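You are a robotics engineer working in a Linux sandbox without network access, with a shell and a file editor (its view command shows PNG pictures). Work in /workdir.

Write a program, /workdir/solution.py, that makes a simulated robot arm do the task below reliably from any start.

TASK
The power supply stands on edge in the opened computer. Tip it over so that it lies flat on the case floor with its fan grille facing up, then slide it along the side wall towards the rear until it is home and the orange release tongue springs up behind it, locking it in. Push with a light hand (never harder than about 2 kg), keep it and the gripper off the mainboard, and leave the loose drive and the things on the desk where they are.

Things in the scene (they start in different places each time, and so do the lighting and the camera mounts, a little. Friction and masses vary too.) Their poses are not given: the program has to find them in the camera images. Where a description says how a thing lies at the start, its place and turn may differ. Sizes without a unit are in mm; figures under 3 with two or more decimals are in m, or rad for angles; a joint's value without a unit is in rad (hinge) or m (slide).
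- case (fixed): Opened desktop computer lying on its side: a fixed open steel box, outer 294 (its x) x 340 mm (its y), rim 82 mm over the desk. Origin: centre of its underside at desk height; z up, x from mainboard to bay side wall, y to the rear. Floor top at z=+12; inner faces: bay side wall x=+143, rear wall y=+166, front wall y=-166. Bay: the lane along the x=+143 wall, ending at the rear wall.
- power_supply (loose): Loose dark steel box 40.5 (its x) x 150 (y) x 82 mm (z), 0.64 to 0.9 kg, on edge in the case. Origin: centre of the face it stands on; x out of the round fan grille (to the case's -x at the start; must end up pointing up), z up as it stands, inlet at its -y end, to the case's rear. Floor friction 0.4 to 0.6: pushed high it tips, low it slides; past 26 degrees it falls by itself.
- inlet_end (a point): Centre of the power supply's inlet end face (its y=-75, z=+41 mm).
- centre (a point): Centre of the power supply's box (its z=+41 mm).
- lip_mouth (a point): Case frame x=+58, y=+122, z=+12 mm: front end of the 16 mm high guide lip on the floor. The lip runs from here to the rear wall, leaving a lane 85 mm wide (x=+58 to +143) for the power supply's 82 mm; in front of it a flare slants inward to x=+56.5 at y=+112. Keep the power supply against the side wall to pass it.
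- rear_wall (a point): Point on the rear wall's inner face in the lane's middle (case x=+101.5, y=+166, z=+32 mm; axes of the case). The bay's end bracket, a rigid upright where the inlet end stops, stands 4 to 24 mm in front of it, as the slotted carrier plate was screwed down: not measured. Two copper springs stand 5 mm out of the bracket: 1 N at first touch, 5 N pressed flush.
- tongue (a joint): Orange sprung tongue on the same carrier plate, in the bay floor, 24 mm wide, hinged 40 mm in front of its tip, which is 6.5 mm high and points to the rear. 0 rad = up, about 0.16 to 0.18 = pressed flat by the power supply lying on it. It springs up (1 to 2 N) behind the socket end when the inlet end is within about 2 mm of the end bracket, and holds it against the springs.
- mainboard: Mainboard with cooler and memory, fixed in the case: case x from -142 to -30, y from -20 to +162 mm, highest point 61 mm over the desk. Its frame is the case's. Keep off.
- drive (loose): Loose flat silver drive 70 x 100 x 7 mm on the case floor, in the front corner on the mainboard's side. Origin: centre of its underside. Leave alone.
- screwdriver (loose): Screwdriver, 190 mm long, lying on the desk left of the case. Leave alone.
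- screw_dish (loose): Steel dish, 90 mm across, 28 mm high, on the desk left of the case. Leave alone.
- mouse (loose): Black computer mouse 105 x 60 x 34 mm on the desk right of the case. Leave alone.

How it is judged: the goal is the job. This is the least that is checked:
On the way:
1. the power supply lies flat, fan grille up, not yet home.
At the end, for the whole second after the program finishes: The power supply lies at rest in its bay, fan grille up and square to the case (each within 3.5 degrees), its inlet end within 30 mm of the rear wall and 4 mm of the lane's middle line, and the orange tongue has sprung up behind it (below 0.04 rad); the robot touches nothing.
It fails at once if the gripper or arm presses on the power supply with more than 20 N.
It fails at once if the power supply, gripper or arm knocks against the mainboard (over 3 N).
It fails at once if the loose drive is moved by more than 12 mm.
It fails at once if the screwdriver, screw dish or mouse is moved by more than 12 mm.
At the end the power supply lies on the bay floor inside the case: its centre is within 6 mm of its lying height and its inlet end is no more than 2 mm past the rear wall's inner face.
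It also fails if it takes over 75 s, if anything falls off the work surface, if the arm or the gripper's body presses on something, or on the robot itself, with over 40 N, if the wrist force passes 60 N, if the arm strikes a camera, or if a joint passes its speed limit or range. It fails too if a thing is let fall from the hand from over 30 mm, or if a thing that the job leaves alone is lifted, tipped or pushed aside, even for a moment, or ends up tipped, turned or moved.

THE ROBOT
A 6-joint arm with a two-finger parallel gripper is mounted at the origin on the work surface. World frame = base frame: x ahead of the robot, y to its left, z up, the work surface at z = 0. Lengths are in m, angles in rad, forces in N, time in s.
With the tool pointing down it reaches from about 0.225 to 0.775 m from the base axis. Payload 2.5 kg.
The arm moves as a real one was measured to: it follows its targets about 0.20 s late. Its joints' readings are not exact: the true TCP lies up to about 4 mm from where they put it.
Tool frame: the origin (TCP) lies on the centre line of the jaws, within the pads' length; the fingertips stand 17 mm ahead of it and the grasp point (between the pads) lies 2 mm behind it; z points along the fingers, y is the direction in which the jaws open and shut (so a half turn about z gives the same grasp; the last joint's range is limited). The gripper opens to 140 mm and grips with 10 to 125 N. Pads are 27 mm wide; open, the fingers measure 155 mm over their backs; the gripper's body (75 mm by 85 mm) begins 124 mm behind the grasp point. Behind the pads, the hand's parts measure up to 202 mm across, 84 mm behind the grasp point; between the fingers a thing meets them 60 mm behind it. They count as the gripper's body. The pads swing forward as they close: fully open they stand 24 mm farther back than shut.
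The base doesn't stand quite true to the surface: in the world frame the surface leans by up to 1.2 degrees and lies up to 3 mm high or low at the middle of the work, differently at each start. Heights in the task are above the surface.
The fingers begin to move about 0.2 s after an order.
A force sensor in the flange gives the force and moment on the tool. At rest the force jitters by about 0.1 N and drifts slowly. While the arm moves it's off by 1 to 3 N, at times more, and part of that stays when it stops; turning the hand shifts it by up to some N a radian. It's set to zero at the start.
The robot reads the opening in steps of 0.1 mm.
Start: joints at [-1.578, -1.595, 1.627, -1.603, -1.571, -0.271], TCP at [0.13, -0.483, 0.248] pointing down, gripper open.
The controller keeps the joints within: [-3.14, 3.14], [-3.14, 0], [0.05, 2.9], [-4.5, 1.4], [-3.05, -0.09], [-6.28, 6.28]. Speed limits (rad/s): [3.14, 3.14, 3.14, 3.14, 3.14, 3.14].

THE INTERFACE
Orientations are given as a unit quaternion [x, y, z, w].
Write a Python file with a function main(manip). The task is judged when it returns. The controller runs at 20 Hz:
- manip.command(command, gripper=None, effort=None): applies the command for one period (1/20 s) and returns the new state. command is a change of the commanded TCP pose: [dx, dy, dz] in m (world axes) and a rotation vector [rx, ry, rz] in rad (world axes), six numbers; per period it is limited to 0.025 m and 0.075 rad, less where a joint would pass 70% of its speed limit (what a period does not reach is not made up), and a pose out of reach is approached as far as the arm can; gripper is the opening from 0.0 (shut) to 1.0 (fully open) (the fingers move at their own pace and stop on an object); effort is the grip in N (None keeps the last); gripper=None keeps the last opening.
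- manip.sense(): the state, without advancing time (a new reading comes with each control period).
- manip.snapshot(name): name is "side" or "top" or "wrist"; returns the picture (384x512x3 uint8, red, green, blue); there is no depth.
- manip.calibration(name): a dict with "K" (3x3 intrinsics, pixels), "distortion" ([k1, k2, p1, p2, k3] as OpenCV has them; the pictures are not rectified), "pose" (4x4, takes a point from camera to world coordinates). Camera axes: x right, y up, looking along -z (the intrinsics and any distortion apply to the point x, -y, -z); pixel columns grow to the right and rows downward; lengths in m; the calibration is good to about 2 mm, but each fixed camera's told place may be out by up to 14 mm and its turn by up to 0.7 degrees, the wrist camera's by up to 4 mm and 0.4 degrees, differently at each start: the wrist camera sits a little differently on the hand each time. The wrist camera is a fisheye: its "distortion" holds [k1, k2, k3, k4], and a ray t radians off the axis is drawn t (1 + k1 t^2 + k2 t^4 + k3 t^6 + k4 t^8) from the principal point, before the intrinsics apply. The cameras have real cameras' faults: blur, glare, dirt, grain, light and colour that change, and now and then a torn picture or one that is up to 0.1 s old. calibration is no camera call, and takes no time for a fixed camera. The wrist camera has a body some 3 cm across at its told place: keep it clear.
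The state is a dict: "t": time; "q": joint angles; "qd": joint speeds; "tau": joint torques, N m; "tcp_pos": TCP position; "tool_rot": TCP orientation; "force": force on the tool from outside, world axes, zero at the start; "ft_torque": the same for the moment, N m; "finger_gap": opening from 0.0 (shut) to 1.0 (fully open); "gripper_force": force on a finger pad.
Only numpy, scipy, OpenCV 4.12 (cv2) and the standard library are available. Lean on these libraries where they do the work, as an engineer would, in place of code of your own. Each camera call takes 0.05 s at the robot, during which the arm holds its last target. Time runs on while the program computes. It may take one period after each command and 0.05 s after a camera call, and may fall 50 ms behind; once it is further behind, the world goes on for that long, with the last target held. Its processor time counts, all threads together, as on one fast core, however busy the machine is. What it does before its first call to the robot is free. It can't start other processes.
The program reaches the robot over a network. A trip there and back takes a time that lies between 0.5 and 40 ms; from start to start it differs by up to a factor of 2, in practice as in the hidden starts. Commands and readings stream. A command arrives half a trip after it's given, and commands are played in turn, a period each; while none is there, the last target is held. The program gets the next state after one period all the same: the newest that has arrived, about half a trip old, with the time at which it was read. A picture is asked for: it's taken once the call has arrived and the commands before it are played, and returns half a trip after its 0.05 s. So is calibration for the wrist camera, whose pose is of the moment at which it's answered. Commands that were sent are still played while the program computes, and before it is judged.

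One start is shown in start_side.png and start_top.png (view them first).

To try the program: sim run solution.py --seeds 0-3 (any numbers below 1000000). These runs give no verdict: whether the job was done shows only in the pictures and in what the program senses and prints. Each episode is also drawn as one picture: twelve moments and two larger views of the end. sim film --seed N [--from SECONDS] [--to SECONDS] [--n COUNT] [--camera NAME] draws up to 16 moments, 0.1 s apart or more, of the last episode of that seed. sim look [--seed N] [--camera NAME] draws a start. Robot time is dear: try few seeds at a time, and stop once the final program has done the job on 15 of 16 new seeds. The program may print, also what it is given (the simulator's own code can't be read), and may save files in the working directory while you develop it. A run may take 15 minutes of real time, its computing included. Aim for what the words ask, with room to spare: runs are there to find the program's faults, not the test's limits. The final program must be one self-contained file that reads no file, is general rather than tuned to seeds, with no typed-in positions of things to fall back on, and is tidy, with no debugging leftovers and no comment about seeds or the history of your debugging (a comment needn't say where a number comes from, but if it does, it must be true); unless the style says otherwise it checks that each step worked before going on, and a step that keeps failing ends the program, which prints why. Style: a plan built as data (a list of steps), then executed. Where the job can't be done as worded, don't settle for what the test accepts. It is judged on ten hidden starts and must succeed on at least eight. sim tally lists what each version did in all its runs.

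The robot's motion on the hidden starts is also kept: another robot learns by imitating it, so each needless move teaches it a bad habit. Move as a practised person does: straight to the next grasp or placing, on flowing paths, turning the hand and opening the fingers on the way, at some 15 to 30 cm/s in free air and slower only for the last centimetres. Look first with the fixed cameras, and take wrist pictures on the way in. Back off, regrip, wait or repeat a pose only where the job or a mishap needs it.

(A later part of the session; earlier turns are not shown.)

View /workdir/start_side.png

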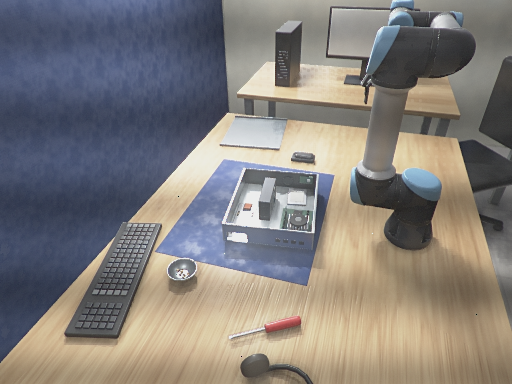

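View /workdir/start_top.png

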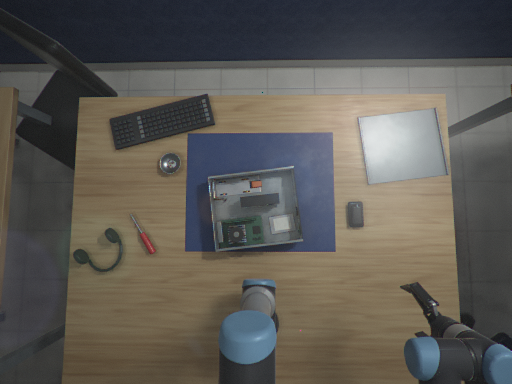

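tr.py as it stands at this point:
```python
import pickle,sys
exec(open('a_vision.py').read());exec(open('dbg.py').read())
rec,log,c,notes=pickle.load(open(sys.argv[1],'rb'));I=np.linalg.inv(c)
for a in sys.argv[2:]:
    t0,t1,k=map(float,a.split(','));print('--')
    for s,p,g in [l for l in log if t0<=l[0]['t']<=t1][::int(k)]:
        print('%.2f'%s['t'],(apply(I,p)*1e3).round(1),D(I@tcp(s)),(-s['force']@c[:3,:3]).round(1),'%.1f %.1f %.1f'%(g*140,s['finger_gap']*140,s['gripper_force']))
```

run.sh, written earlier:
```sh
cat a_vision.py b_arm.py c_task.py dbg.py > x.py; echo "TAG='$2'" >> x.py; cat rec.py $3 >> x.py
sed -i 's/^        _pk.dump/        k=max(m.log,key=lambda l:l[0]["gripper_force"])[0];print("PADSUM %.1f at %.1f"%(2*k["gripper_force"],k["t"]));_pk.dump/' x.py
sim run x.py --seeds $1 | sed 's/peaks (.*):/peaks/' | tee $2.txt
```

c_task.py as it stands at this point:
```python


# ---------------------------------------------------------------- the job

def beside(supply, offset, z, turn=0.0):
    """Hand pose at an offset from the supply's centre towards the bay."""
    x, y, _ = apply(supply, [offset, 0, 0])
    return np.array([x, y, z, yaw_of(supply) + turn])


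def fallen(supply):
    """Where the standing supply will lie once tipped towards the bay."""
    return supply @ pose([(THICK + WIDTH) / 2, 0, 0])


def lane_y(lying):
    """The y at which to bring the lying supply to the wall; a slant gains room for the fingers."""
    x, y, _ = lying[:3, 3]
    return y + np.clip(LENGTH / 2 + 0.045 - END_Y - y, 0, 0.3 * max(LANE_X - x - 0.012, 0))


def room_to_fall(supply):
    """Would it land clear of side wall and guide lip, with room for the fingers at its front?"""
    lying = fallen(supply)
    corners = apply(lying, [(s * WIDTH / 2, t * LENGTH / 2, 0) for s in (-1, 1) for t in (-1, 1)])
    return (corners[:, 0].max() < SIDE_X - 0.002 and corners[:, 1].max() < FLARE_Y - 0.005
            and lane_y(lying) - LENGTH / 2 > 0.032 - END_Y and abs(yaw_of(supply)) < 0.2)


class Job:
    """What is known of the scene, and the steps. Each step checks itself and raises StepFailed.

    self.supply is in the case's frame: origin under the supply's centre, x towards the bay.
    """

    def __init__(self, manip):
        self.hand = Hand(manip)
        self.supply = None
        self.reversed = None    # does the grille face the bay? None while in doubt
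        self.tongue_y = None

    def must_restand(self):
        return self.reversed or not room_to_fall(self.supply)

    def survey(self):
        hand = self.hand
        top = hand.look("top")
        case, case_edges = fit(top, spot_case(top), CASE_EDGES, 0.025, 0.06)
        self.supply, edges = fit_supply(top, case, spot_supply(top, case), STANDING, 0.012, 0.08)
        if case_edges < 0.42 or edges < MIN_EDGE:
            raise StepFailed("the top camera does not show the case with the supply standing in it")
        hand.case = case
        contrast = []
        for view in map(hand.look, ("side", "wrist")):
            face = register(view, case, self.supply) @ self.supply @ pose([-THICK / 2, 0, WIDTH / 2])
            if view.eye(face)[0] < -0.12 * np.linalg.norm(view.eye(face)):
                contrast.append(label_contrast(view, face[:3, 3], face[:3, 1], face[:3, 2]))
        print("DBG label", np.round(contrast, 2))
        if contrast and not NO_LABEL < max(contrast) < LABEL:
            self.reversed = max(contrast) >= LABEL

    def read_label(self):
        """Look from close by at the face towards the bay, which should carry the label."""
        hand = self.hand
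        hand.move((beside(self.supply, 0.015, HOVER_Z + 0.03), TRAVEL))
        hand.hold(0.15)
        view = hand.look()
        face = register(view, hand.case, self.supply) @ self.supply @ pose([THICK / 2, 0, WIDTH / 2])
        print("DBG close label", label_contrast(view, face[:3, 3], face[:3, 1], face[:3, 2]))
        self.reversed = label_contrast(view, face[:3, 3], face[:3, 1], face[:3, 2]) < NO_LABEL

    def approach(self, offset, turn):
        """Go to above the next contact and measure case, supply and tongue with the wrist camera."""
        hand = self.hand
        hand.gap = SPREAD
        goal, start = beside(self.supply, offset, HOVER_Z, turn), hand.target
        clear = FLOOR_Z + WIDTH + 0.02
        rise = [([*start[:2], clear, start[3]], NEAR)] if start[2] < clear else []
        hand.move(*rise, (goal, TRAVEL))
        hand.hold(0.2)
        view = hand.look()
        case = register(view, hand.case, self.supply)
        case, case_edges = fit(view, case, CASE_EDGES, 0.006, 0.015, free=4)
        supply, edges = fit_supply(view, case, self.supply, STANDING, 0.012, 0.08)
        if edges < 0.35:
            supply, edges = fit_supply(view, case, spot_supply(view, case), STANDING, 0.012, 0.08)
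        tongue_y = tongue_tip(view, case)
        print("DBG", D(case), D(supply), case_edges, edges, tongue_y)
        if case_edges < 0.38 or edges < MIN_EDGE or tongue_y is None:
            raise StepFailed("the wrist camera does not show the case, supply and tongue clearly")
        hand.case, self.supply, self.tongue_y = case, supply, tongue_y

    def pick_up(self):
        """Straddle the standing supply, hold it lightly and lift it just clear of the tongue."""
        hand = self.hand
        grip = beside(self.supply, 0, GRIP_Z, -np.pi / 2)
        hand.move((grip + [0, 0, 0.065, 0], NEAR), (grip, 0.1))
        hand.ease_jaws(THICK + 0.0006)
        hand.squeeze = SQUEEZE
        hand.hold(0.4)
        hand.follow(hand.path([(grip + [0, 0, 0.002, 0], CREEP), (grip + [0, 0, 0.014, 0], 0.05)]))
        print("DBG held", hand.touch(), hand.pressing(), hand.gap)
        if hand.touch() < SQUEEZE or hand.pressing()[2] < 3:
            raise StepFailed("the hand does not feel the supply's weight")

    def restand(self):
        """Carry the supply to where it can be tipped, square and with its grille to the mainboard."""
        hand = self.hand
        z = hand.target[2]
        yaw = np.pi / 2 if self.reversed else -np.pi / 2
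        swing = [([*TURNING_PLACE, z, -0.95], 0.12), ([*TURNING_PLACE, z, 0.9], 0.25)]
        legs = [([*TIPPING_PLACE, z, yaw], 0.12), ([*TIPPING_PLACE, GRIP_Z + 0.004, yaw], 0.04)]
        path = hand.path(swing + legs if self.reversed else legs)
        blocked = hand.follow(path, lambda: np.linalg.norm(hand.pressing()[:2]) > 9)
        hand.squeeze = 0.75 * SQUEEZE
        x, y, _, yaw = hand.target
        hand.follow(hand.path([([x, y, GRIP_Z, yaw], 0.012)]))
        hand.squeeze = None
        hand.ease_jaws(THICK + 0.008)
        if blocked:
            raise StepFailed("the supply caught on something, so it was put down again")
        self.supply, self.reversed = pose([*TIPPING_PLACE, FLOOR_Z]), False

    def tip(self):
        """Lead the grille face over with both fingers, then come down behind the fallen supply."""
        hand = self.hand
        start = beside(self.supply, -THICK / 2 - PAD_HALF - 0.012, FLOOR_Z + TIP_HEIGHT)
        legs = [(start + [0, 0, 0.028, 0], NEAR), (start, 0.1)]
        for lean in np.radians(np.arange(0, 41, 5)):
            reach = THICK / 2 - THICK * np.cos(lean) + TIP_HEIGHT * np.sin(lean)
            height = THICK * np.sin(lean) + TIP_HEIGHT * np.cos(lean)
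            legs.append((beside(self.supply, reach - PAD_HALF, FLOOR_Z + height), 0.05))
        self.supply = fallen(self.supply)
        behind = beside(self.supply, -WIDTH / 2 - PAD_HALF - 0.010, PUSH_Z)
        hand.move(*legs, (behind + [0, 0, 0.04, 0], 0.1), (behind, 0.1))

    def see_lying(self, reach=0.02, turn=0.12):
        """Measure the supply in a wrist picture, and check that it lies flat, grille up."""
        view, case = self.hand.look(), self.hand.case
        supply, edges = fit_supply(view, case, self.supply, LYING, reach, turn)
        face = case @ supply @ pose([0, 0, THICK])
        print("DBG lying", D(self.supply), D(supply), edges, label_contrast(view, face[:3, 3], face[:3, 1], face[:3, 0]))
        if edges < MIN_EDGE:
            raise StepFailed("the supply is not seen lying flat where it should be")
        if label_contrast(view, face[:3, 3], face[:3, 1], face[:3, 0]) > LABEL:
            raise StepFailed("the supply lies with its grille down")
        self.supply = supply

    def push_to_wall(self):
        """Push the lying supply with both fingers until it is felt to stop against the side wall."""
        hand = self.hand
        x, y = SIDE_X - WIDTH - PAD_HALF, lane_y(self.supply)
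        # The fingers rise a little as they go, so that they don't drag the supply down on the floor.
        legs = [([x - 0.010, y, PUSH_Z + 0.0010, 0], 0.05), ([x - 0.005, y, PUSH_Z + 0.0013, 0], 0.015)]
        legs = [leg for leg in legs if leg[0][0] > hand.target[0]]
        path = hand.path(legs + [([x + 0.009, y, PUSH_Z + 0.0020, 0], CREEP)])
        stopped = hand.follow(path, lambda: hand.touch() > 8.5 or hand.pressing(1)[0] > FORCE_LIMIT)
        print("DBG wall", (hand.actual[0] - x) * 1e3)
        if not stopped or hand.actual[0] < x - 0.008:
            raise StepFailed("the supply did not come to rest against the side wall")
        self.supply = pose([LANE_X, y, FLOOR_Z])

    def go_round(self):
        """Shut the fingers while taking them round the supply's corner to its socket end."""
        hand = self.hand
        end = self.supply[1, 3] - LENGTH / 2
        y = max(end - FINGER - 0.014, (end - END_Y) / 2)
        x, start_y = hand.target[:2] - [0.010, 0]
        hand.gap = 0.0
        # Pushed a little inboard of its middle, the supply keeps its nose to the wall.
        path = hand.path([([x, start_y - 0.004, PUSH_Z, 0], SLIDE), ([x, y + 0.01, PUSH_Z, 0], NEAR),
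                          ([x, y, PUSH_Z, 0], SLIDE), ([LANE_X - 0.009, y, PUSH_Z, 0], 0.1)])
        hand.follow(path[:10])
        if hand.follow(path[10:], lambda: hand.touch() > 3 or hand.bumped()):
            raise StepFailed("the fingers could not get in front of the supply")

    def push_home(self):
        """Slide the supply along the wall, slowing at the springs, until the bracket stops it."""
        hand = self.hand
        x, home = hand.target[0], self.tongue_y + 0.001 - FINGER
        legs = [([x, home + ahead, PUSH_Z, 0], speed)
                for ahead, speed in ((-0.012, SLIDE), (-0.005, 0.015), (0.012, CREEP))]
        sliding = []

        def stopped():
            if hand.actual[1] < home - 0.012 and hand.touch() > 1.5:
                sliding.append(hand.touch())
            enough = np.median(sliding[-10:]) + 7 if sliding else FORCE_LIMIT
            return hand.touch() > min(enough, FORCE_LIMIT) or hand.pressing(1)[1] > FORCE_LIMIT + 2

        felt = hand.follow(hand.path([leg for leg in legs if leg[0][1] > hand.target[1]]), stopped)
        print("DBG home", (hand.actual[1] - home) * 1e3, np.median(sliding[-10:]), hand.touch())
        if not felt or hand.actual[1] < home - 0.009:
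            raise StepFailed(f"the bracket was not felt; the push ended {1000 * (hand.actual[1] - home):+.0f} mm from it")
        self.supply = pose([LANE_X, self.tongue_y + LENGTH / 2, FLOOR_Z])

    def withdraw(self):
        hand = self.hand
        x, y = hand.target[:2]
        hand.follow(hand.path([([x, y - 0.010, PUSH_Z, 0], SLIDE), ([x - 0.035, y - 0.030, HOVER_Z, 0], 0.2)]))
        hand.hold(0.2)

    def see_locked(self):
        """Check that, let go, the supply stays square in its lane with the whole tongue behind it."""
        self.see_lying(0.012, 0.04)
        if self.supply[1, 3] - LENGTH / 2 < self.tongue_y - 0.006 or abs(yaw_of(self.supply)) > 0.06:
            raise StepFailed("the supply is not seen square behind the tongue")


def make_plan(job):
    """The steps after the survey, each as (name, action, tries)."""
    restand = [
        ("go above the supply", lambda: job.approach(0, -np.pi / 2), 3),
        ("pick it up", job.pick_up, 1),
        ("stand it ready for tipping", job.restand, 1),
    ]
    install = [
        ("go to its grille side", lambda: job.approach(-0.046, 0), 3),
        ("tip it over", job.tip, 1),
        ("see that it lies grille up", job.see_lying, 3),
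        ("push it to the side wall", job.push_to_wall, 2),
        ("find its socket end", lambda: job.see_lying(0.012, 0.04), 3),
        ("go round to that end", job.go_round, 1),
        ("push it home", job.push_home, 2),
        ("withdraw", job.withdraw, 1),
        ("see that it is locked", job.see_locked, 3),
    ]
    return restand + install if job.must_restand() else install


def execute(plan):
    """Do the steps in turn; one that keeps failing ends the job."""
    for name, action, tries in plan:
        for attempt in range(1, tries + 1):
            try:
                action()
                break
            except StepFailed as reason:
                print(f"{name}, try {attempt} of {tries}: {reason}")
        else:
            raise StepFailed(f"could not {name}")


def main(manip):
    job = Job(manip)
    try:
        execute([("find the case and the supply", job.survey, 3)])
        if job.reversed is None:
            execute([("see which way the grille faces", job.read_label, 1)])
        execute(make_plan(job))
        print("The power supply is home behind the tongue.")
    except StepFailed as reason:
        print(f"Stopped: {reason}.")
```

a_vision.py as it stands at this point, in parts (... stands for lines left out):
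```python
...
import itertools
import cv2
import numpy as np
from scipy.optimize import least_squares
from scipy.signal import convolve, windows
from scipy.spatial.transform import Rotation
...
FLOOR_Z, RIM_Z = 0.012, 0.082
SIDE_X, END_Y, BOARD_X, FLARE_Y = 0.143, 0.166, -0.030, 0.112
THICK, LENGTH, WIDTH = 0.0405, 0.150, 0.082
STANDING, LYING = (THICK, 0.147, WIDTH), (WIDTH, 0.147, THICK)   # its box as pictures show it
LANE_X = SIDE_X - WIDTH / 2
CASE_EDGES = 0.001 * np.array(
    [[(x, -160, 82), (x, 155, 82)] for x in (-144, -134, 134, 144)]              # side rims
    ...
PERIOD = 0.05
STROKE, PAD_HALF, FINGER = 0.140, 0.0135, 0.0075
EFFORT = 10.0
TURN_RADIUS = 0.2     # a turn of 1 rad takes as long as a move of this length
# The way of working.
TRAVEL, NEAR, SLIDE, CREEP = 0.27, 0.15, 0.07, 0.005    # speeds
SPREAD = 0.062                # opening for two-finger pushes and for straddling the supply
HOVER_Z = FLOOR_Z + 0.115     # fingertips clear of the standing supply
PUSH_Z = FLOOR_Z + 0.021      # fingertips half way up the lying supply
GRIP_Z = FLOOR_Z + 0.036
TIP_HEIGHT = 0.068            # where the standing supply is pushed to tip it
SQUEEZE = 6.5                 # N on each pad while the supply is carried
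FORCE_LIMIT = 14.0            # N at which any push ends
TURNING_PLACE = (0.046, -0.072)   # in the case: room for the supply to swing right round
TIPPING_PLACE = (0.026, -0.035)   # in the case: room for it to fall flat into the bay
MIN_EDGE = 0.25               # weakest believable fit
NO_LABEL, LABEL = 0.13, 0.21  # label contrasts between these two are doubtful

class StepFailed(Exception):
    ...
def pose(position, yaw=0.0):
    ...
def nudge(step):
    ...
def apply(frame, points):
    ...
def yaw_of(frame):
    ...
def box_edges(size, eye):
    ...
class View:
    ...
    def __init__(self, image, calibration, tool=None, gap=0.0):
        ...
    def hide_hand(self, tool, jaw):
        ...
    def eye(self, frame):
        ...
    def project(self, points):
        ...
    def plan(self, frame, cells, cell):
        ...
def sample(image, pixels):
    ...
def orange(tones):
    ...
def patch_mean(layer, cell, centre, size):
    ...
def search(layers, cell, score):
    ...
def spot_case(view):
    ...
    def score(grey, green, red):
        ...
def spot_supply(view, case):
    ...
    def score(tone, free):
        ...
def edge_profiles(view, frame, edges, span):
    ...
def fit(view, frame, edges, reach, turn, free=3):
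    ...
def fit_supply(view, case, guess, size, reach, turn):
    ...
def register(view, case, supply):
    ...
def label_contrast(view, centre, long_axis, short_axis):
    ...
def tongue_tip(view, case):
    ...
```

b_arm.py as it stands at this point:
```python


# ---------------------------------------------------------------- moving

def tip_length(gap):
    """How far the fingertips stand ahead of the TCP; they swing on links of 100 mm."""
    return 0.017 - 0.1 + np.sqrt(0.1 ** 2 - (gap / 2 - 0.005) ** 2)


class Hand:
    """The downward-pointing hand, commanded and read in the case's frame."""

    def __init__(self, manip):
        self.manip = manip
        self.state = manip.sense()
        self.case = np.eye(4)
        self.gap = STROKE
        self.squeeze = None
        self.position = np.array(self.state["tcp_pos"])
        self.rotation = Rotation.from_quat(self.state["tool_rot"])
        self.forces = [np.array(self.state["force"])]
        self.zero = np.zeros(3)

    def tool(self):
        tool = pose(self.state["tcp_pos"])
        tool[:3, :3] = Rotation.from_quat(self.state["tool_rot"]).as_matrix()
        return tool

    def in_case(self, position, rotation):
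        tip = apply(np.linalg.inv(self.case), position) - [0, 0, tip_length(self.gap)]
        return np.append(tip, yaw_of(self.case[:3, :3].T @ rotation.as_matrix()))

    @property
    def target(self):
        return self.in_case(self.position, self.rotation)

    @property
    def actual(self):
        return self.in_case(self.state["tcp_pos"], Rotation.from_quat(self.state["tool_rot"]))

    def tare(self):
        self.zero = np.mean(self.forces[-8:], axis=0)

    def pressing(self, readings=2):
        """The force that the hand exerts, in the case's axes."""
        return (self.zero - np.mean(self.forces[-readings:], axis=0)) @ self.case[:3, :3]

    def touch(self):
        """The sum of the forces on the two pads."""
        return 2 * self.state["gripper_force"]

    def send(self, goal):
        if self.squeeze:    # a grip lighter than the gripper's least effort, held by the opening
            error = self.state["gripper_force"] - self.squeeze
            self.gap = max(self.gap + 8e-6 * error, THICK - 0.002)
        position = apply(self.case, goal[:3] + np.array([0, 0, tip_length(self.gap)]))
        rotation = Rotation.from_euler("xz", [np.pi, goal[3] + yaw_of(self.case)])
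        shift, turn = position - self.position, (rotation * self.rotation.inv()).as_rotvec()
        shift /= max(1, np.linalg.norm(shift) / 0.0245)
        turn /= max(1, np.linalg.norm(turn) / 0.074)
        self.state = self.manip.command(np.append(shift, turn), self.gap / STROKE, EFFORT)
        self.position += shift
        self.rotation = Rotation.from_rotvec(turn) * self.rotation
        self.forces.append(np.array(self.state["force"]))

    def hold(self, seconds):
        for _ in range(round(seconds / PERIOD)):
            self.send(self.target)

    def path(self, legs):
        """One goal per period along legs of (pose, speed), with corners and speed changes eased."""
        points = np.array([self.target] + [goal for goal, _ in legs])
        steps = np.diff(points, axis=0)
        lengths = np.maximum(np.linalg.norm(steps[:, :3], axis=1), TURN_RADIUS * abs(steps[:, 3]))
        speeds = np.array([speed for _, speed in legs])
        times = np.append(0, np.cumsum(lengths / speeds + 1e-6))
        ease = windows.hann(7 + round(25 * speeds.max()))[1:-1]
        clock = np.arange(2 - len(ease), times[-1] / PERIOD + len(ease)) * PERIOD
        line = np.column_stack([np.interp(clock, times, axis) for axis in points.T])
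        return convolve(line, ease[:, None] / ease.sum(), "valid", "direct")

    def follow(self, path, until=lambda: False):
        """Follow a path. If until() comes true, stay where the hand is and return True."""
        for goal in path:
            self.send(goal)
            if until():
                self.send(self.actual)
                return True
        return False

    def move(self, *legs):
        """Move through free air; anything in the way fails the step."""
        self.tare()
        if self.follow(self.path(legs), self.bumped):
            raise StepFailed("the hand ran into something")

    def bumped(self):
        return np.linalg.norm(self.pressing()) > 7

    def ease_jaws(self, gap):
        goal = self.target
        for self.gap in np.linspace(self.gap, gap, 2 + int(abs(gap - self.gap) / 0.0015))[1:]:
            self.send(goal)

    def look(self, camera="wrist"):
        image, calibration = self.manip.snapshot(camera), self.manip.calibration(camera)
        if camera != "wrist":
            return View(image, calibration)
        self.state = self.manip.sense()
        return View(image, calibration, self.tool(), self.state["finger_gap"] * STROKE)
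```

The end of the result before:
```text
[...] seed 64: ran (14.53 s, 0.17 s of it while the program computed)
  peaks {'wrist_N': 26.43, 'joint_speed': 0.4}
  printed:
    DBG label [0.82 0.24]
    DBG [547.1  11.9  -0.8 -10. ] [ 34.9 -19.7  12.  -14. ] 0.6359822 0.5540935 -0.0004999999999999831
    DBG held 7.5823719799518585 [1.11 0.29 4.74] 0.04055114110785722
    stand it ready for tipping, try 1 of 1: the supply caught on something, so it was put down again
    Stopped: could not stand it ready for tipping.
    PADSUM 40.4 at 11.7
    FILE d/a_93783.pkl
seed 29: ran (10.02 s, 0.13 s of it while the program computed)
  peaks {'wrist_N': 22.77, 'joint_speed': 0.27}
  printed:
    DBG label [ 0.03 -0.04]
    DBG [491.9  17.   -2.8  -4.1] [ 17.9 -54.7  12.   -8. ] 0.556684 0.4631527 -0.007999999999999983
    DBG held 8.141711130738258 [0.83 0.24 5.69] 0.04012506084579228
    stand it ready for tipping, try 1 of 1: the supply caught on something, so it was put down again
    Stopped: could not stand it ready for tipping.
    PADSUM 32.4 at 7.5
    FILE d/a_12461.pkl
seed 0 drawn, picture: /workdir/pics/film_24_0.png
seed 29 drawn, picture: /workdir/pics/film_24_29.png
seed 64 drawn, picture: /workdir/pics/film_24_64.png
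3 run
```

```bash
cd /workdir; python3 tr.py d/a_12461.pkl 5.6,9,1; python3 tr.py d/a_93783.pkl 6.4,13,2
```

View /workdir/pics/film_24_64.png

```text
--
5.64 [ 17.9 -54.7  63.8] [ 17.5 -54.6  63.6 -98. ] [ 2.2  2.4 -1.8] 40.8 41.1 2.1
5.69 [ 17.9 -54.7  63.8] [ 17.5 -54.6  63.6 -98. ] [ 2.3  2.5 -1.8] 40.8 41.0 2.1
5.74 [ 17.9 -54.7  63.8] [ 17.4 -54.6  63.6 -98. ] [ 2.5  2.6 -2.1] 40.8 41.0 2.2
5.79 [ 17.9 -54.7  63.8] [ 17.4 -54.6  63.6 -98. ] [ 2.6  2.4 -2. ] 40.7 41.0 2.2
5.84 [ 17.9 -54.7  63.9] [ 17.4 -54.6  63.6 -98. ] [ 2.7  2.5 -2. ] 40.7 41.0 2.3
5.89 [ 17.9 -54.7  64. ] [ 17.4 -54.6  63.7 -98. ] [ 2.8  2.2 -2.2] 40.7 40.8 2.3
5.94 [ 17.9 -54.7  64.2] [ 17.4 -54.6  63.7 -98. ] [ 2.6  2.4 -1.8] 40.6 40.8 2.2
5.99 [ 17.9 -54.7  64.4] [ 17.4 -54.6  63.7 -98. ] [ 2.2  2.6 -0.8] 40.6 40.8 2.0
6.04 [ 17.9 -54.7  64.7] [ 17.4 -54.6  63.7 -98. ] [1.6 2.4 0.6] 40.6 40.8 1.6
6.09 [ 17.9 -54.7  65. ] [ 17.4 -54.6  63.8 -98. ] [0.5 2.7 1.7] 40.5 40.7 1.2
6.14 [ 17.9 -54.7  65.2] [ 17.4 -54.6  64.  -98. ] [0.4 2.4 1.6] 40.5 40.7 1.2
6.19 [ 17.9 -54.7  65.6] [ 17.4 -54.6  64.1 -98. ] [0.6 2.6 2. ] 40.4 40.7 1.5
6.24 [ 17.9 -54.7  66.3] [ 17.4 -54.6  64.3 -98. ] [0.7 2.4 2.1] 40.4 40.7 1.7
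6.29 [ 17.9 -54.7  67.7] [ 17.4 -54.6  64.6 -98. ] [0.7 2.4 2.6] 40.4 40.5 1.8
6.34 [ 17.9 -54.7  69.7] [ 17.3 -54.6  64.9 -98. ] [0.7 2.2 2.7] 40.3 40.5 2.0
6.39 [ 17.9 -54.7  72.1] [ 17.3 -54.5  65.5 -98. ] [0.5 2.3 3.2] 40.3 40.5 2.1
6.44 [ 17.9 -54.7  74.4] [ 17.3 -54.5  66.5 -98. ] [0.7 2.1 3.7] 40.2 40.5 2.1
6.49 [ 17.9 -54.7  76.1] [ 17.3 -54.5  67.8 -98. ] [0.8 2.3 3.9] 40.2 40.4 2.5
6.54 [ 17.9 -54.7  77.3] [ 17.3 -54.5  69.5 -98. ] [-0.5  2.5  4.7] 40.2 40.4 3.0
6.59 [ 17.9 -54.7  77.7] [ 17.4 -54.5  71.3 -98. ] [-0.6  2.2  5.3] 40.1 40.4 3.6
6.64 [ 17.9 -54.7  77.9] [ 17.4 -54.6  72.9 -98. ] [-0.9  2.7  6.3] 40.1 40.4 4.1
6.69 [ 17.9 -54.6  77.9] [ 17.4 -54.6  74.3 -98. ] [-0.8  2.4  6.4] 40.1 40.4 4.6
6.74 [ 18.1 -54.1  77.9] [ 17.4 -54.6  75.4 -98. ] [-1.5  2.7  6.9] 40.1 40.4 5.0
6.79 [ 18.6 -52.9  77.9] [ 17.4 -54.5  76.1 -98. ] [-1.5  3.   7.5] 40.1 40.4 5.4
6.84 [ 19.5 -50.8  77.9] [ 17.5 -54.4  76.5 -98. ] [-1.8  3.1  7.8] 40.1 40.4 5.7
6.89 [ 20.7 -47.8  77.8] [ 17.6 -54.   76.8 -97.8] [-1.2  3.   8.4] 40.1 40.2 6.0
6.94 [ 22.2 -44.3  77.7] [ 17.9 -53.2  76.9 -97.5] [-1.3  3.2  7.7] 40.1 40.2 6.2
6.99 [ 23.5 -40.9  77.4] [ 18.5 -51.8  77.1 -96.9] [-1.5  3.2  8. ] 40.1 40.2 6.4
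7.04 [ 24.7 -38.2  76.7] [ 19.3 -49.8  77.1 -96.1] [-1.6  3.   7.4] 40.1 40.2 6.6
7.09 [ 25.4 -36.4  75.5] [ 20.4 -47.4  77.  -95.1] [-1.7  3.   7.2] 40.1 40.2 6.7
7.14 [ 25.8 -35.4  74. ] [ 21.5 -44.7  76.8 -94. ] [-1.6  2.8  7.6] 40.1 40.2 6.7
7.19 [ 26.  -35.1  72.3] [ 22.6 -42.2  76.4 -93. ] [-1.5  1.4  6.9] 40.1 40.2 6.8
7.24 [ 26.  -35.   70.7] [ 23.7 -40.5  76.1 -92.1] [ 2.9  7.5 -8.5] 40.1 40.2 8.2
7.29 [ 26.  -35.   69.4] [ 24.7 -39.1  75.5 -91.4] [ 3.1  7.3 -9.9] 40.1 40.2 8.7
7.34 [ 26.  -35.   68.5] [ 25.2 -38.   74.4 -90.9] [  4.5   7.2 -12.4] 40.1 40.4 10.3
7.39 [ 26.  -35.   68.1] [ 25.5 -37.2  73.2 -90.6] [  6.2   6.3 -15.7] 40.1 40.4 12.3
7.44 [ 26.  -35.   67.9] [ 25.7 -36.7  72.1 -90.4] [  7.9   5.9 -17.8] 40.2 40.4 14.1
7.49 [ 25.7 -36.7  72.1] [ 25.8 -36.3  71.1 -90.3] [  9.1   5.9 -20.1] 40.2 40.4 15.3
7.54 [ 25.7 -36.7  72. ] [ 25.8 -36.1  70.4 -90.2] [  9.4   5.1 -21.3] 40.3 40.4 16.2
7.59 [ 25.7 -36.7  71.8] [ 25.8 -36.2  70.5 -90.2] [ 2.2  4.5 -6.5] 40.4 40.4 14.2
7.64 [ 25.7 -36.7  71.4] [ 25.7 -36.2  70.6 -90.2] [-2.   3.5  4. ] 40.5 40.4 12.6
7.69 [ 25.7 -36.7  70.8] [ 25.6 -36.1  70.7 -90.3] [-1.3  2.   5.6] 40.5 40.4 10.7
7.74 [ 25.7 -36.7  70.2] [ 25.4 -36.2  70.7 -90.3] [-1.4  1.5  5.6] 40.6 40.4 8.2
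7.79 [ 25.7 -36.7  69.6] [ 25.4 -36.3  70.7 -90.3] [-1.3  1.2  4.9] 40.6 40.4 5.5
7.84 [ 25.7 -36.7  69. ] [ 25.5 -36.3  70.6 -90.4] [ 0.4  0.3 -1.3] 40.6 40.5 4.0
7.89 [ 25.7 -36.7  68.4] [ 25.5 -36.4  70.5 -90.4] [ 2.2  0.5 -3.7] 40.6 40.5 2.8
7.94 [ 25.7 -36.7  67.8] [ 25.5 -36.5  70.2 -90.4] [ 2.   1.3 -2.5] 40.6 40.5 1.8
7.99 [ 25.7 -36.7  67.2] [ 25.5 -36.5  69.7 -90.4] [ 1.6  1.7 -2. ] 40.6 40.7 1.4
8.04 [ 25.7 -36.7  66.6] [ 25.5 -36.6  69.1 -90.4] [ 1.1  1.7 -2.1] 40.5 40.7 1.3
8.09 [ 25.7 -36.7  66. ] [ 25.5 -36.6  68.6 -90.4] [ 1.3  1.9 -2.2] 40.5 40.7 1.2
8.14 [ 25.7 -36.7  65.4] [ 25.5 -36.6  68.  -90.4] [ 1.2  1.9 -2.2] 40.5 40.7 1.2
8.19 [ 25.7 -36.7  64.9] [ 25.5 -36.6  67.4 -90.4] [ 1.4  1.6 -2.3] 40.5 40.7 1.3
8.24 [ 25.7 -36.7  64.4] [ 25.5 -36.6  66.8 -90.4] [ 1.4  1.5 -2.3] 40.4 40.7 1.6
8.29 [ 25.7 -36.7  64. ] [ 25.5 -36.6  66.2 -90.4] [ 1.5  1.8 -3. ] 40.4 40.5 1.9
8.34 [ 25.7 -36.7  63.9] [ 25.5 -36.6  65.7 -90.4] [ 2.   1.6 -3.5] 40.4 40.5 2.3
8.39 [ 25.7 -36.7  63.8] [ 25.5 -36.6  65.2 -90.4] [ 1.9  1.8 -3.9] 40.4 40.5 2.7
8.44 [ 25.7 -36.7  63.7] [ 25.5 -36.7  64.8 -90.4] [ 2.   1.7 -4.6] 41.7 40.5 3.1
8.49 [ 25.7 -36.7  63.6] [ 25.5 -36.7  64.5 -90.4] [ 2.4  1.5 -5. ] 43.1 40.5 3.5
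8.54 [ 25.7 -36.7  63.5] [ 25.5 -36.7  64.3 -90.4] [ 3.   1.6 -5.5] 44.4 40.5 3.8
8.59 [ 25.7 -36.7  63.4] [ 25.5 -36.7  64.1 -90.4] [ 3.   1.3 -5.7] 45.8 40.5 4.1
8.64 [ 25.7 -36.7  63.3] [ 25.6 -36.6  63.9 -90.4] [-1.2  2.   0.1] 47.1 41.6 0.0
8.69 [ 25.7 -36.7  63.1] [ 25.7 -36.6  63.8 -90.4] [-1.4  1.6 -0.3] 48.5 42.8 0.0
--
6.44 [ 34.9 -19.7  64.7] [  34.3  -19.5   63.5 -104. ] [ 1.7 -1.   3.8] 40.8 41.1 4.1
6.54 [ 34.9 -19.7  65.2] [  34.3  -19.5   63.6 -104. ] [ 0.9 -1.4  5.7] 40.8 41.0 3.9
6.64 [ 34.9 -19.7  66.3] [  34.3  -19.6   64.  -104. ] [ 1.1 -0.8  5.8] 40.7 41.0 3.7
6.74 [ 34.9 -19.7  69.7] [  34.3  -19.6   64.6 -104. ] [ 1.3 -0.8  5.3] 40.7 41.0 3.7
6.84 [ 34.9 -19.7  74.3] [  34.3  -19.6   65.9 -104. ] [ 0.7 -0.9  5.7] 40.6 40.8 3.6
6.94 [ 34.9 -19.7  77.2] [  34.4  -19.6   68.7 -104. ] [ 0.6 -0.   5.3] 40.6 40.8 3.7
7.04 [ 34.9 -19.7  77.8] [  34.4  -19.6   72.3 -104. ] [ 0.5 -0.3  5.6] 40.6 40.8 3.8
7.14 [ 34.9 -19.8  77.8] [  34.5  -19.6   75.  -104. ] [ 0.7 -0.9  5.7] 40.5 40.7 3.9
7.24 [ 35.1 -20.5  77.8] [  34.5  -19.7   76.4 -104. ] [ 0.4 -0.9  5.6] 40.5 40.7 4.0
7.34 [ 35.5 -22.3  77.8] [  34.5  -19.8   76.9 -103.8] [ 0.3 -1.2  6.2] 40.4 40.7 4.2
7.44 [ 36.1 -25.3  77.8] [  34.6  -20.4   77.1 -103.1] [ 0.3 -1.8  5.9] 40.4 40.7 4.3
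7.54 [ 36.8 -28.8  77.8] [  34.9  -22.    77.2 -101.6] [ 0.1 -2.   6.1] 40.4 40.5 4.3
7.64 [ 37.6 -32.4  77.8] [ 35.5 -24.5  77.2 -99.2] [ 0.8 -1.9  6.4] 40.3 40.5 4.6
7.74 [ 38.4 -36.   77.8] [ 36.1 -27.6  77.3 -96.3] [ 0.5 -2.3  6.5] 40.3 40.5 5.0
7.84 [ 39.1 -39.7  77.8] [ 36.9 -31.   77.3 -93. ] [ 0.  -1.6  6.2] 40.3 40.5 5.3
7.94 [ 39.9 -43.3  77.8] [ 37.7 -34.6  77.3 -89.7] [ 0.4 -2.2  5.8] 40.3 40.5 5.6
8.04 [ 40.7 -46.9  77.9] [ 38.4 -38.1  77.3 -86.3] [ 0.1 -1.8  5. ] 40.2 40.5 5.8
8.14 [ 41.4 -50.5  77.9] [ 39.2 -41.7  77.4 -82.8] [ 0.1 -2.   5.3] 40.2 40.5 5.9
8.24 [ 42.2 -54.2  77.9] [ 40.  -45.3  77.4 -79.4] [ 0.6 -2.1  3.9] 40.2 40.4 6.0
8.34 [ 43.  -57.8  77.9] [ 40.8 -48.9  77.4 -76. ] [ 0.5 -2.1  4.4] 40.2 40.4 6.1
8.44 [ 43.8 -61.4  77.9] [ 41.6 -52.6  77.4 -72.5] [ 0.9 -2.   3.7] 40.2 40.4 6.1
8.54 [ 44.5 -65.   77.9] [ 42.3 -56.2  77.4 -69.1] [ 0.9 -1.9  3.6] 40.2 40.4 6.1
8.64 [ 45.2 -68.2  77.9] [ 43.1 -59.8  77.5 -65.6] [ 0.5 -2.5  3.7] 40.2 40.4 6.1
8.74 [ 45.7 -70.5  77.9] [ 43.9 -63.3  77.5 -62.1] [ 0.5 -2.3  3.2] 40.2 40.4 6.1
8.84 [ 45.9 -71.7  77.9] [ 44.6 -66.5  77.5 -58.2] [ 0.8 -2.1  3.2] 40.2 40.4 6.1
8.94 [ 46.  -72.   77.9] [ 45.1 -69.   77.5 -53.5] [ 0.9 -1.9  2.9] 40.2 40.4 6.0
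9.04 [ 46.  -72.   77.9] [ 45.4 -70.5  77.5 -47.9] [ 0.9 -1.2  2.7] 40.2 40.4 6.0
9.14 [ 46.  -72.   77.9] [ 45.6 -71.3  77.5 -41.5] [ 0.2 -0.4  2.5] 40.2 40.4 6.0
9.24 [ 46.  -72.   77.9] [ 45.6 -71.7  77.5 -34.6] [ 0.5 -0.9  3. ] 40.1 40.4 5.9
9.34 [ 46.  -72.   77.9] [ 45.7 -71.8  77.5 -27.6] [1.  0.1 3.7] 40.1 40.4 5.9
9.44 [ 46.  -72.   77.9] [ 45.6 -71.9  77.5 -20.5] [ 1.5 -0.3  4. ] 40.1 40.4 5.9
9.54 [ 46.  -72.   77.9] [ 45.6 -71.9  77.5 -13.4] [1.1 0.1 3.6] 40.1 40.4 5.8
9.64 [ 46.  -72.   77.9] [ 45.6 -71.9  77.5  -6.2] [ 0.9 -0.   4.3] 40.1 40.4 5.8
9.74 [ 46.  -72.   77.9] [ 45.6 -71.9  77.4   1. ] [1.3 0.1 4.5] 40.1 40.4 5.8
9.84 [ 46.  -72.   77.9] [ 45.6 -71.9  77.4   8.1] [0.7 1.7 5.2] 40.1 40.4 5.8
9.94 [ 46.  -72.   77.9] [ 45.8 -72.1  77.7  15.3] [-0.7  2.   0.1] 40.1 40.4 9.1
10.04 [ 46.  -71.9  77.9] [ 46.1 -72.1  78.   22.4] [ 0.5  0.9 -0.2] 40.1 40.4 9.3
10.14 [ 45.7 -71.4  77.9] [ 46.  -71.9  77.9  29.6] [-0.1  0.5  0.1] 40.2 40.4 9.1
10.24 [ 44.9 -70.   77.9] [ 45.9 -71.6  77.9  36.6] [-0.6  0.8  0.3] 40.2 40.4 9.0
10.34 [ 43.6 -67.5  77.8] [ 45.5 -71.1  77.8  43.1] [-0.6  0.5  0.3] 40.2 40.4 8.9
10.44 [ 41.9 -64.4  77.8] [ 44.8 -69.8  77.7  48.9] [-0.2  0.8  0.6] 40.3 40.4 8.9
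10.54 [ 40.1 -61.1  77.8] [ 43.6 -67.8  77.7  53.7] [-0.3  0.2 -0.1] 40.3 40.4 8.9
10.64 [ 38.3 -57.8  77.8] [ 42.3 -65.3  77.8  57.7] [-1.9  2.9  2.6] 40.4 40.4 7.6
10.74 [ 36.5 -54.5  77.8] [ 40.8 -62.4  77.8  61.5] [-3.1  5.5  2.2] 40.4 40.4 7.7
10.84 [ 34.8 -51.2  77.8] [ 39.  -59.2  77.9  65. ] [-3.   4.5  1.2] 40.4 40.4 4.0
10.94 [ 33.  -47.9  77.8] [ 37.4 -56.   77.9  68.5] [-3.   4.2  1.7] 40.3 40.4 3.5
11.04 [ 31.2 -44.6  77.8] [ 35.7 -52.7  78.   71.9] [-3.8  5.2  0.7] 40.3 40.4 4.0
11.14 [ 29.4 -41.3  77.8] [ 33.9 -49.4  78.   75.4] [-4.   4.5  1.3] 40.2 40.4 3.7
11.24 [ 27.8 -38.4  77.3] [ 32.2 -46.1  78.   78.8] [-4.2  4.5  0.7] 40.2 40.4 4.1
11.34 [ 26.7 -36.3  75.9] [ 30.5 -42.9  78.   82.1] [-3.8  4.7 -1. ] 40.1 40.4 4.4
11.44 [ 26.2 -35.3  73.3] [ 29.4 -40.3  77.9  85.1] [-4.9  5.7 -5.9] 40.1 40.4 5.8
11.54 [ 26.  -35.   70.5] [ 28.7 -38.3  77.2  87.4] [ -6.1   6.8 -12.2] 40.1 40.4 10.4
11.64 [ 28.6 -37.7  76.5] [ 28.6 -37.2  75.8  88.8] [ -6.6   8.3 -21.1] 40.2 40.5 16.7
11.74 [ 28.6 -37.7  76.3] [ 28.9 -37.   75.   89.2] [ -5.6   6.2 -20.3] 40.4 40.5 19.7
11.84 [ 28.6 -37.7  75.3] [ 28.8 -37.1  75.5  88.7] [-6.7  2.1 -1.8] 40.6 40.4 13.8
11.94 [ 28.6 -37.7  74.1] [ 28.8 -37.1  75.6  88.4] [-5.1 -0.6  0.4] 40.8 40.5 10.2
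12.04 [ 28.6 -37.7  72.9] [ 28.9 -37.2  75.4  88.3] [-3.2 -1.4 -4.9] 40.8 40.7 6.1
12.14 [ 28.6 -37.7  71.7] [ 29.3 -37.2  75.   88.2] [-4.5 -2.1 -7.7] 40.8 40.8 6.1
12.24 [ 28.6 -37.7  70.5] [ 29.6 -37.4  74.2  88.2] [-4.4 -0.5 -8.5] 40.9 40.8 6.3
12.34 [ 28.6 -37.7  69.3] [ 29.6 -37.6  73.   88.2] [-4.1  0.7 -8.3] 40.9 41.0 6.3
12.44 [ 28.6 -37.7  68.1] [ 29.6 -37.7  71.9  88.2] [-4.   1.3 -8.8] 40.9 41.0 6.4
12.54 [ 28.6 -37.7  66.9] [ 29.6 -37.7  70.7  88.2] [-4.4  1.2 -8.5] 40.9 41.0 6.4
12.64 [ 28.6 -37.7  65.7] [ 29.5 -37.8  69.4  88.2] [-4.   1.2 -8.8] 41.0 41.0 6.2
12.74 [ 28.6 -37.7  64.5] [ 29.5 -37.8  68.2  88.2] [-4.2  1.6 -7.5] 41.0 41.0 5.8
12.84 [ 28.6 -37.7  63.9] [ 29.5 -37.8  66.9  88.2] [-4.   1.8 -7.3] 41.0 41.0 5.4
12.94 [ 28.6 -37.7  63.8] [ 29.4 -37.8  65.8  88.2] [-4.4  1.4 -6.3] 41.0 41.0 4.8
```

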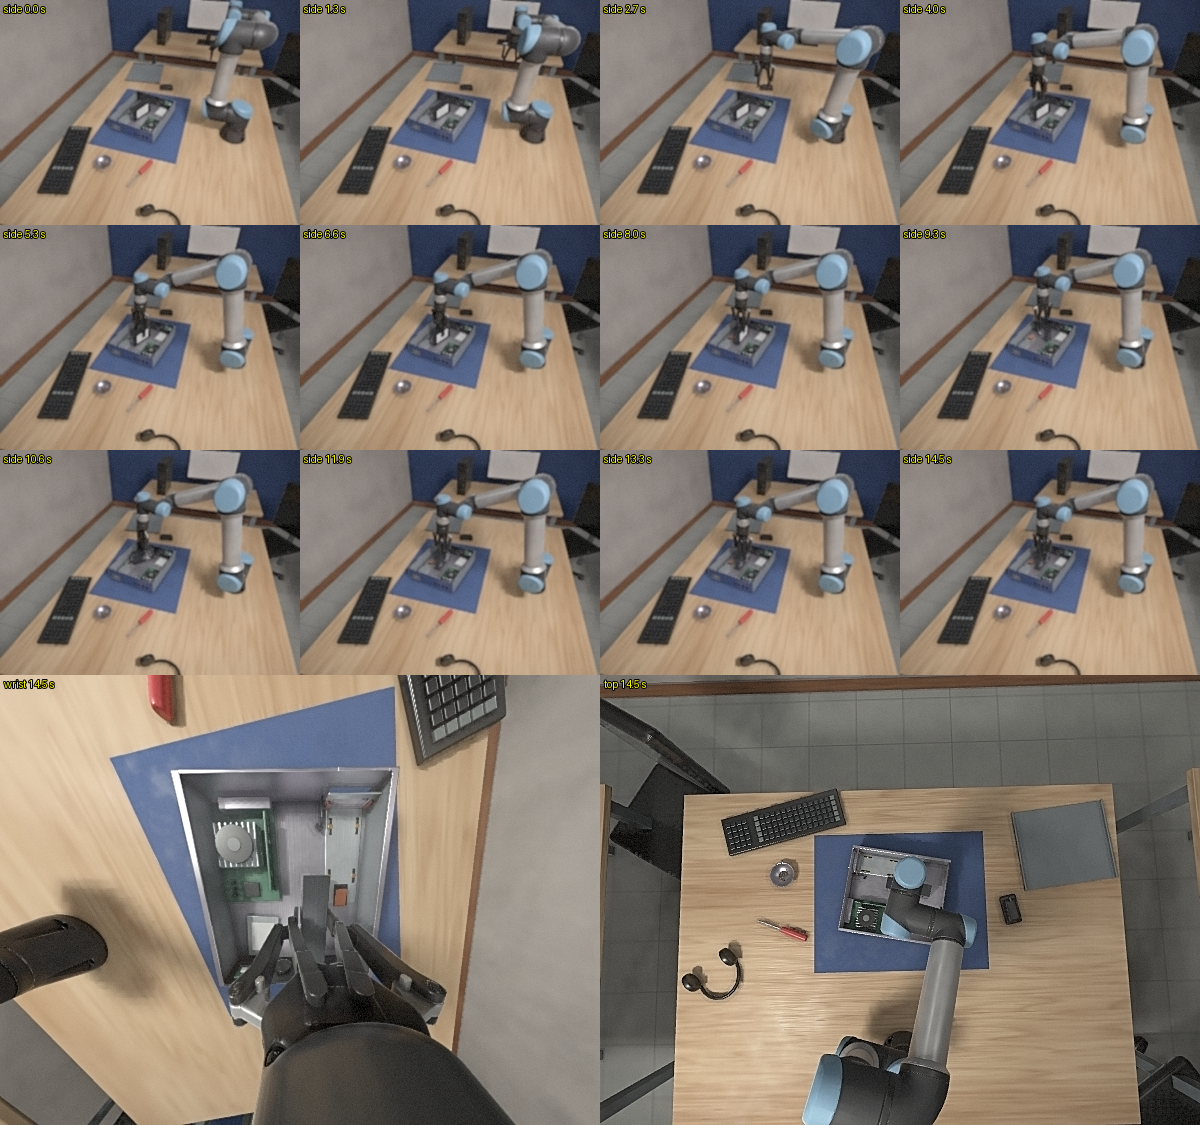

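```bash
cd /workdir; python3 - <<'E'
s=open('c_task.py').read()
a=s.index("        hand.ease_jaws(THICK + 0.0006)");b=s.index('        print("DBG held"')
s=s[:a]+'''        hand.ease_jaws(THICK - 0.0004)
        hand.hold(0.6)
        hand.squeeze = SQUEEZE
        for _ in range(30):
            if hand.touch() > 1.7 * SQUEEZE:
                break
            hand.hold(PERIOD)
        hand.follow(hand.path([(grip + [0, 0, 0.001, 0], CREEP), (grip + [0, 0, 0.011, 0], 0.04)]))
'''+s[b:]
a=s.index("        legs = [([*TIPPING_PLACE, z, yaw]");b=s.index("        hand.squeeze = None")
s=s[:a]+'''        legs = (swing if self.reversed else []) + [([*TIPPING_PLACE, z, yaw], 0.12)]
        blocked = hand.follow(hand.path(legs), lambda: np.linalg.norm(hand.pressing()[:2]) > 10)
        down = np.append(hand.target[:2], [GRIP_Z - 0.003, hand.target[3]])
        weight = hand.pressing(8)[2]
        hand.follow(hand.path([(down, 0.008)]), lambda: hand.pressing(1)[2] < weight - 4)
'''+s[b:]
open('c_task.py','w').write(s)
E
sed -i 's/^SQUEEZE = 6.5/SQUEEZE = 7.0/' a_vision.py; sed -i 's/8e-6 \* error/5e-6 * error/' b_arm.py
bash run.sh 0,64,29 a
```

```text
seed 0: ran (12.57 s, 0.13 s of it while the program computed)
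  peaks {'wrist_N': 9.7, 'joint_speed': 0.39}
  printed:
    DBG label [0.78 0.22]
    DBG [584.5 -65.4   4.8 -10.7] [ 24.3   9.8  12.  -10.1] 0.5488131 0.42698708 0.010500000000000018
    DBG held 12.772214412689209 [ 0.07 -0.25  8.81] 0.04009996433667839
    stand it ready for tipping, try 1 of 1: the supply caught on something, so it was put down again
    Stopped: could not stand it ready for tipping.
    PADSUM 16.5 at 11.0
    FILE d/a_37148.pkl
seed 64: ran (27.9 s, 0.17 s of it while the program computed)
  peaks {'wrist_N': 13.2, 'joint_speed': 0.42}
  printed:
    DBG label [0.82 0.24]
    DBG [547.1  11.9  -0.8 -10. ] [ 34.9 -19.7  12.  -14. ] 0.6359822 0.5540935 -0.0004999999999999831
    DBG held 8.570398986339569 [ 0.92 -0.35  6.21] 0.04018461946323514
    DBG [545.1  16.6  -2.6 -10. ] [ 30.5 -37.8  12.   -0.5] 0.6016318 0.56290126 0.0005000000000000178
    DBG lying [ 91.7 -38.4  12.   -0.5] [ 96.9 -36.8  12.    3.9] 0.5318403 -0.030055394
    DBG wall -0.7714710379291834
    DBG lying [102.  -36.8  12.    0. ] [108.9 -37.7  12.   -0.2] 0.48567715 -0.20296055
    DBG home -2.6054155311726293 3.5505437990650535 12.190519385039806
    DBG lying [102.   75.5  12.    0. ] [107.   73.7  12.   -0.2] 0.46735626 0.015956316
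    The power supply is home behind the tongue.
    PADSUM 20.4 at 6.7
    FILE d/a_93783.pkl
seed 29: ran (25.77 s, 0.27 s of it while the program computed)
  peaks {'wrist_N': 12.94, 'joint_speed': 0.43}
  printed:
    DBG label [ 0.05 -0.05]
    DBG [491.5  21.4   3.6  -7. ] [ 21.3 -57.1  12.   -4.3] 0.5315518 0.48954108 -0.009999999999999985
    DBG held 11.586424112319946 [0.04 0.27 7.75] 0.040127632697299125
    go to its grille side, try 1 of 3: the hand ran into something
    go to its grille side, try 2 of 3: the hand ran into something
    DBG [486.9  16.2   4.8  -4.6] [ 25.6 -32.4  12.   -2.6] 0.60267204 0.53193855 -0.007499999999999982
    DBG lying [ 86.8 -35.2  12.   -2.6] [ 91.8 -34.5  12.   -0.5] 0.5768234 -0.006190151
    DBG wall -0.32146994096787784
    DBG lying [102.  -34.5  12.    0. ] [ 95.2 -33.6  12.   -0.3] 0.49976274 -0.06178094
    DBG home -1.4004287644904072 3.164429953903891 11.344749717973173
    DBG lying [102.   67.5  12.    0. ] [93.9 65.7 12.   0.1] 0.4666977 0.0036464084
    The power supply is home behind the tongue.
    PADSUM 17.7 at 5.7
    FILE d/a_12461.pkl
seed 0 drawn, picture: /workdir/pics/film_27_0.png
seed 29 drawn, picture: /workdir/pics/film_27_29.png
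seed 64 drawn, picture: /workdir/pics/film_27_64.png
3 run
```

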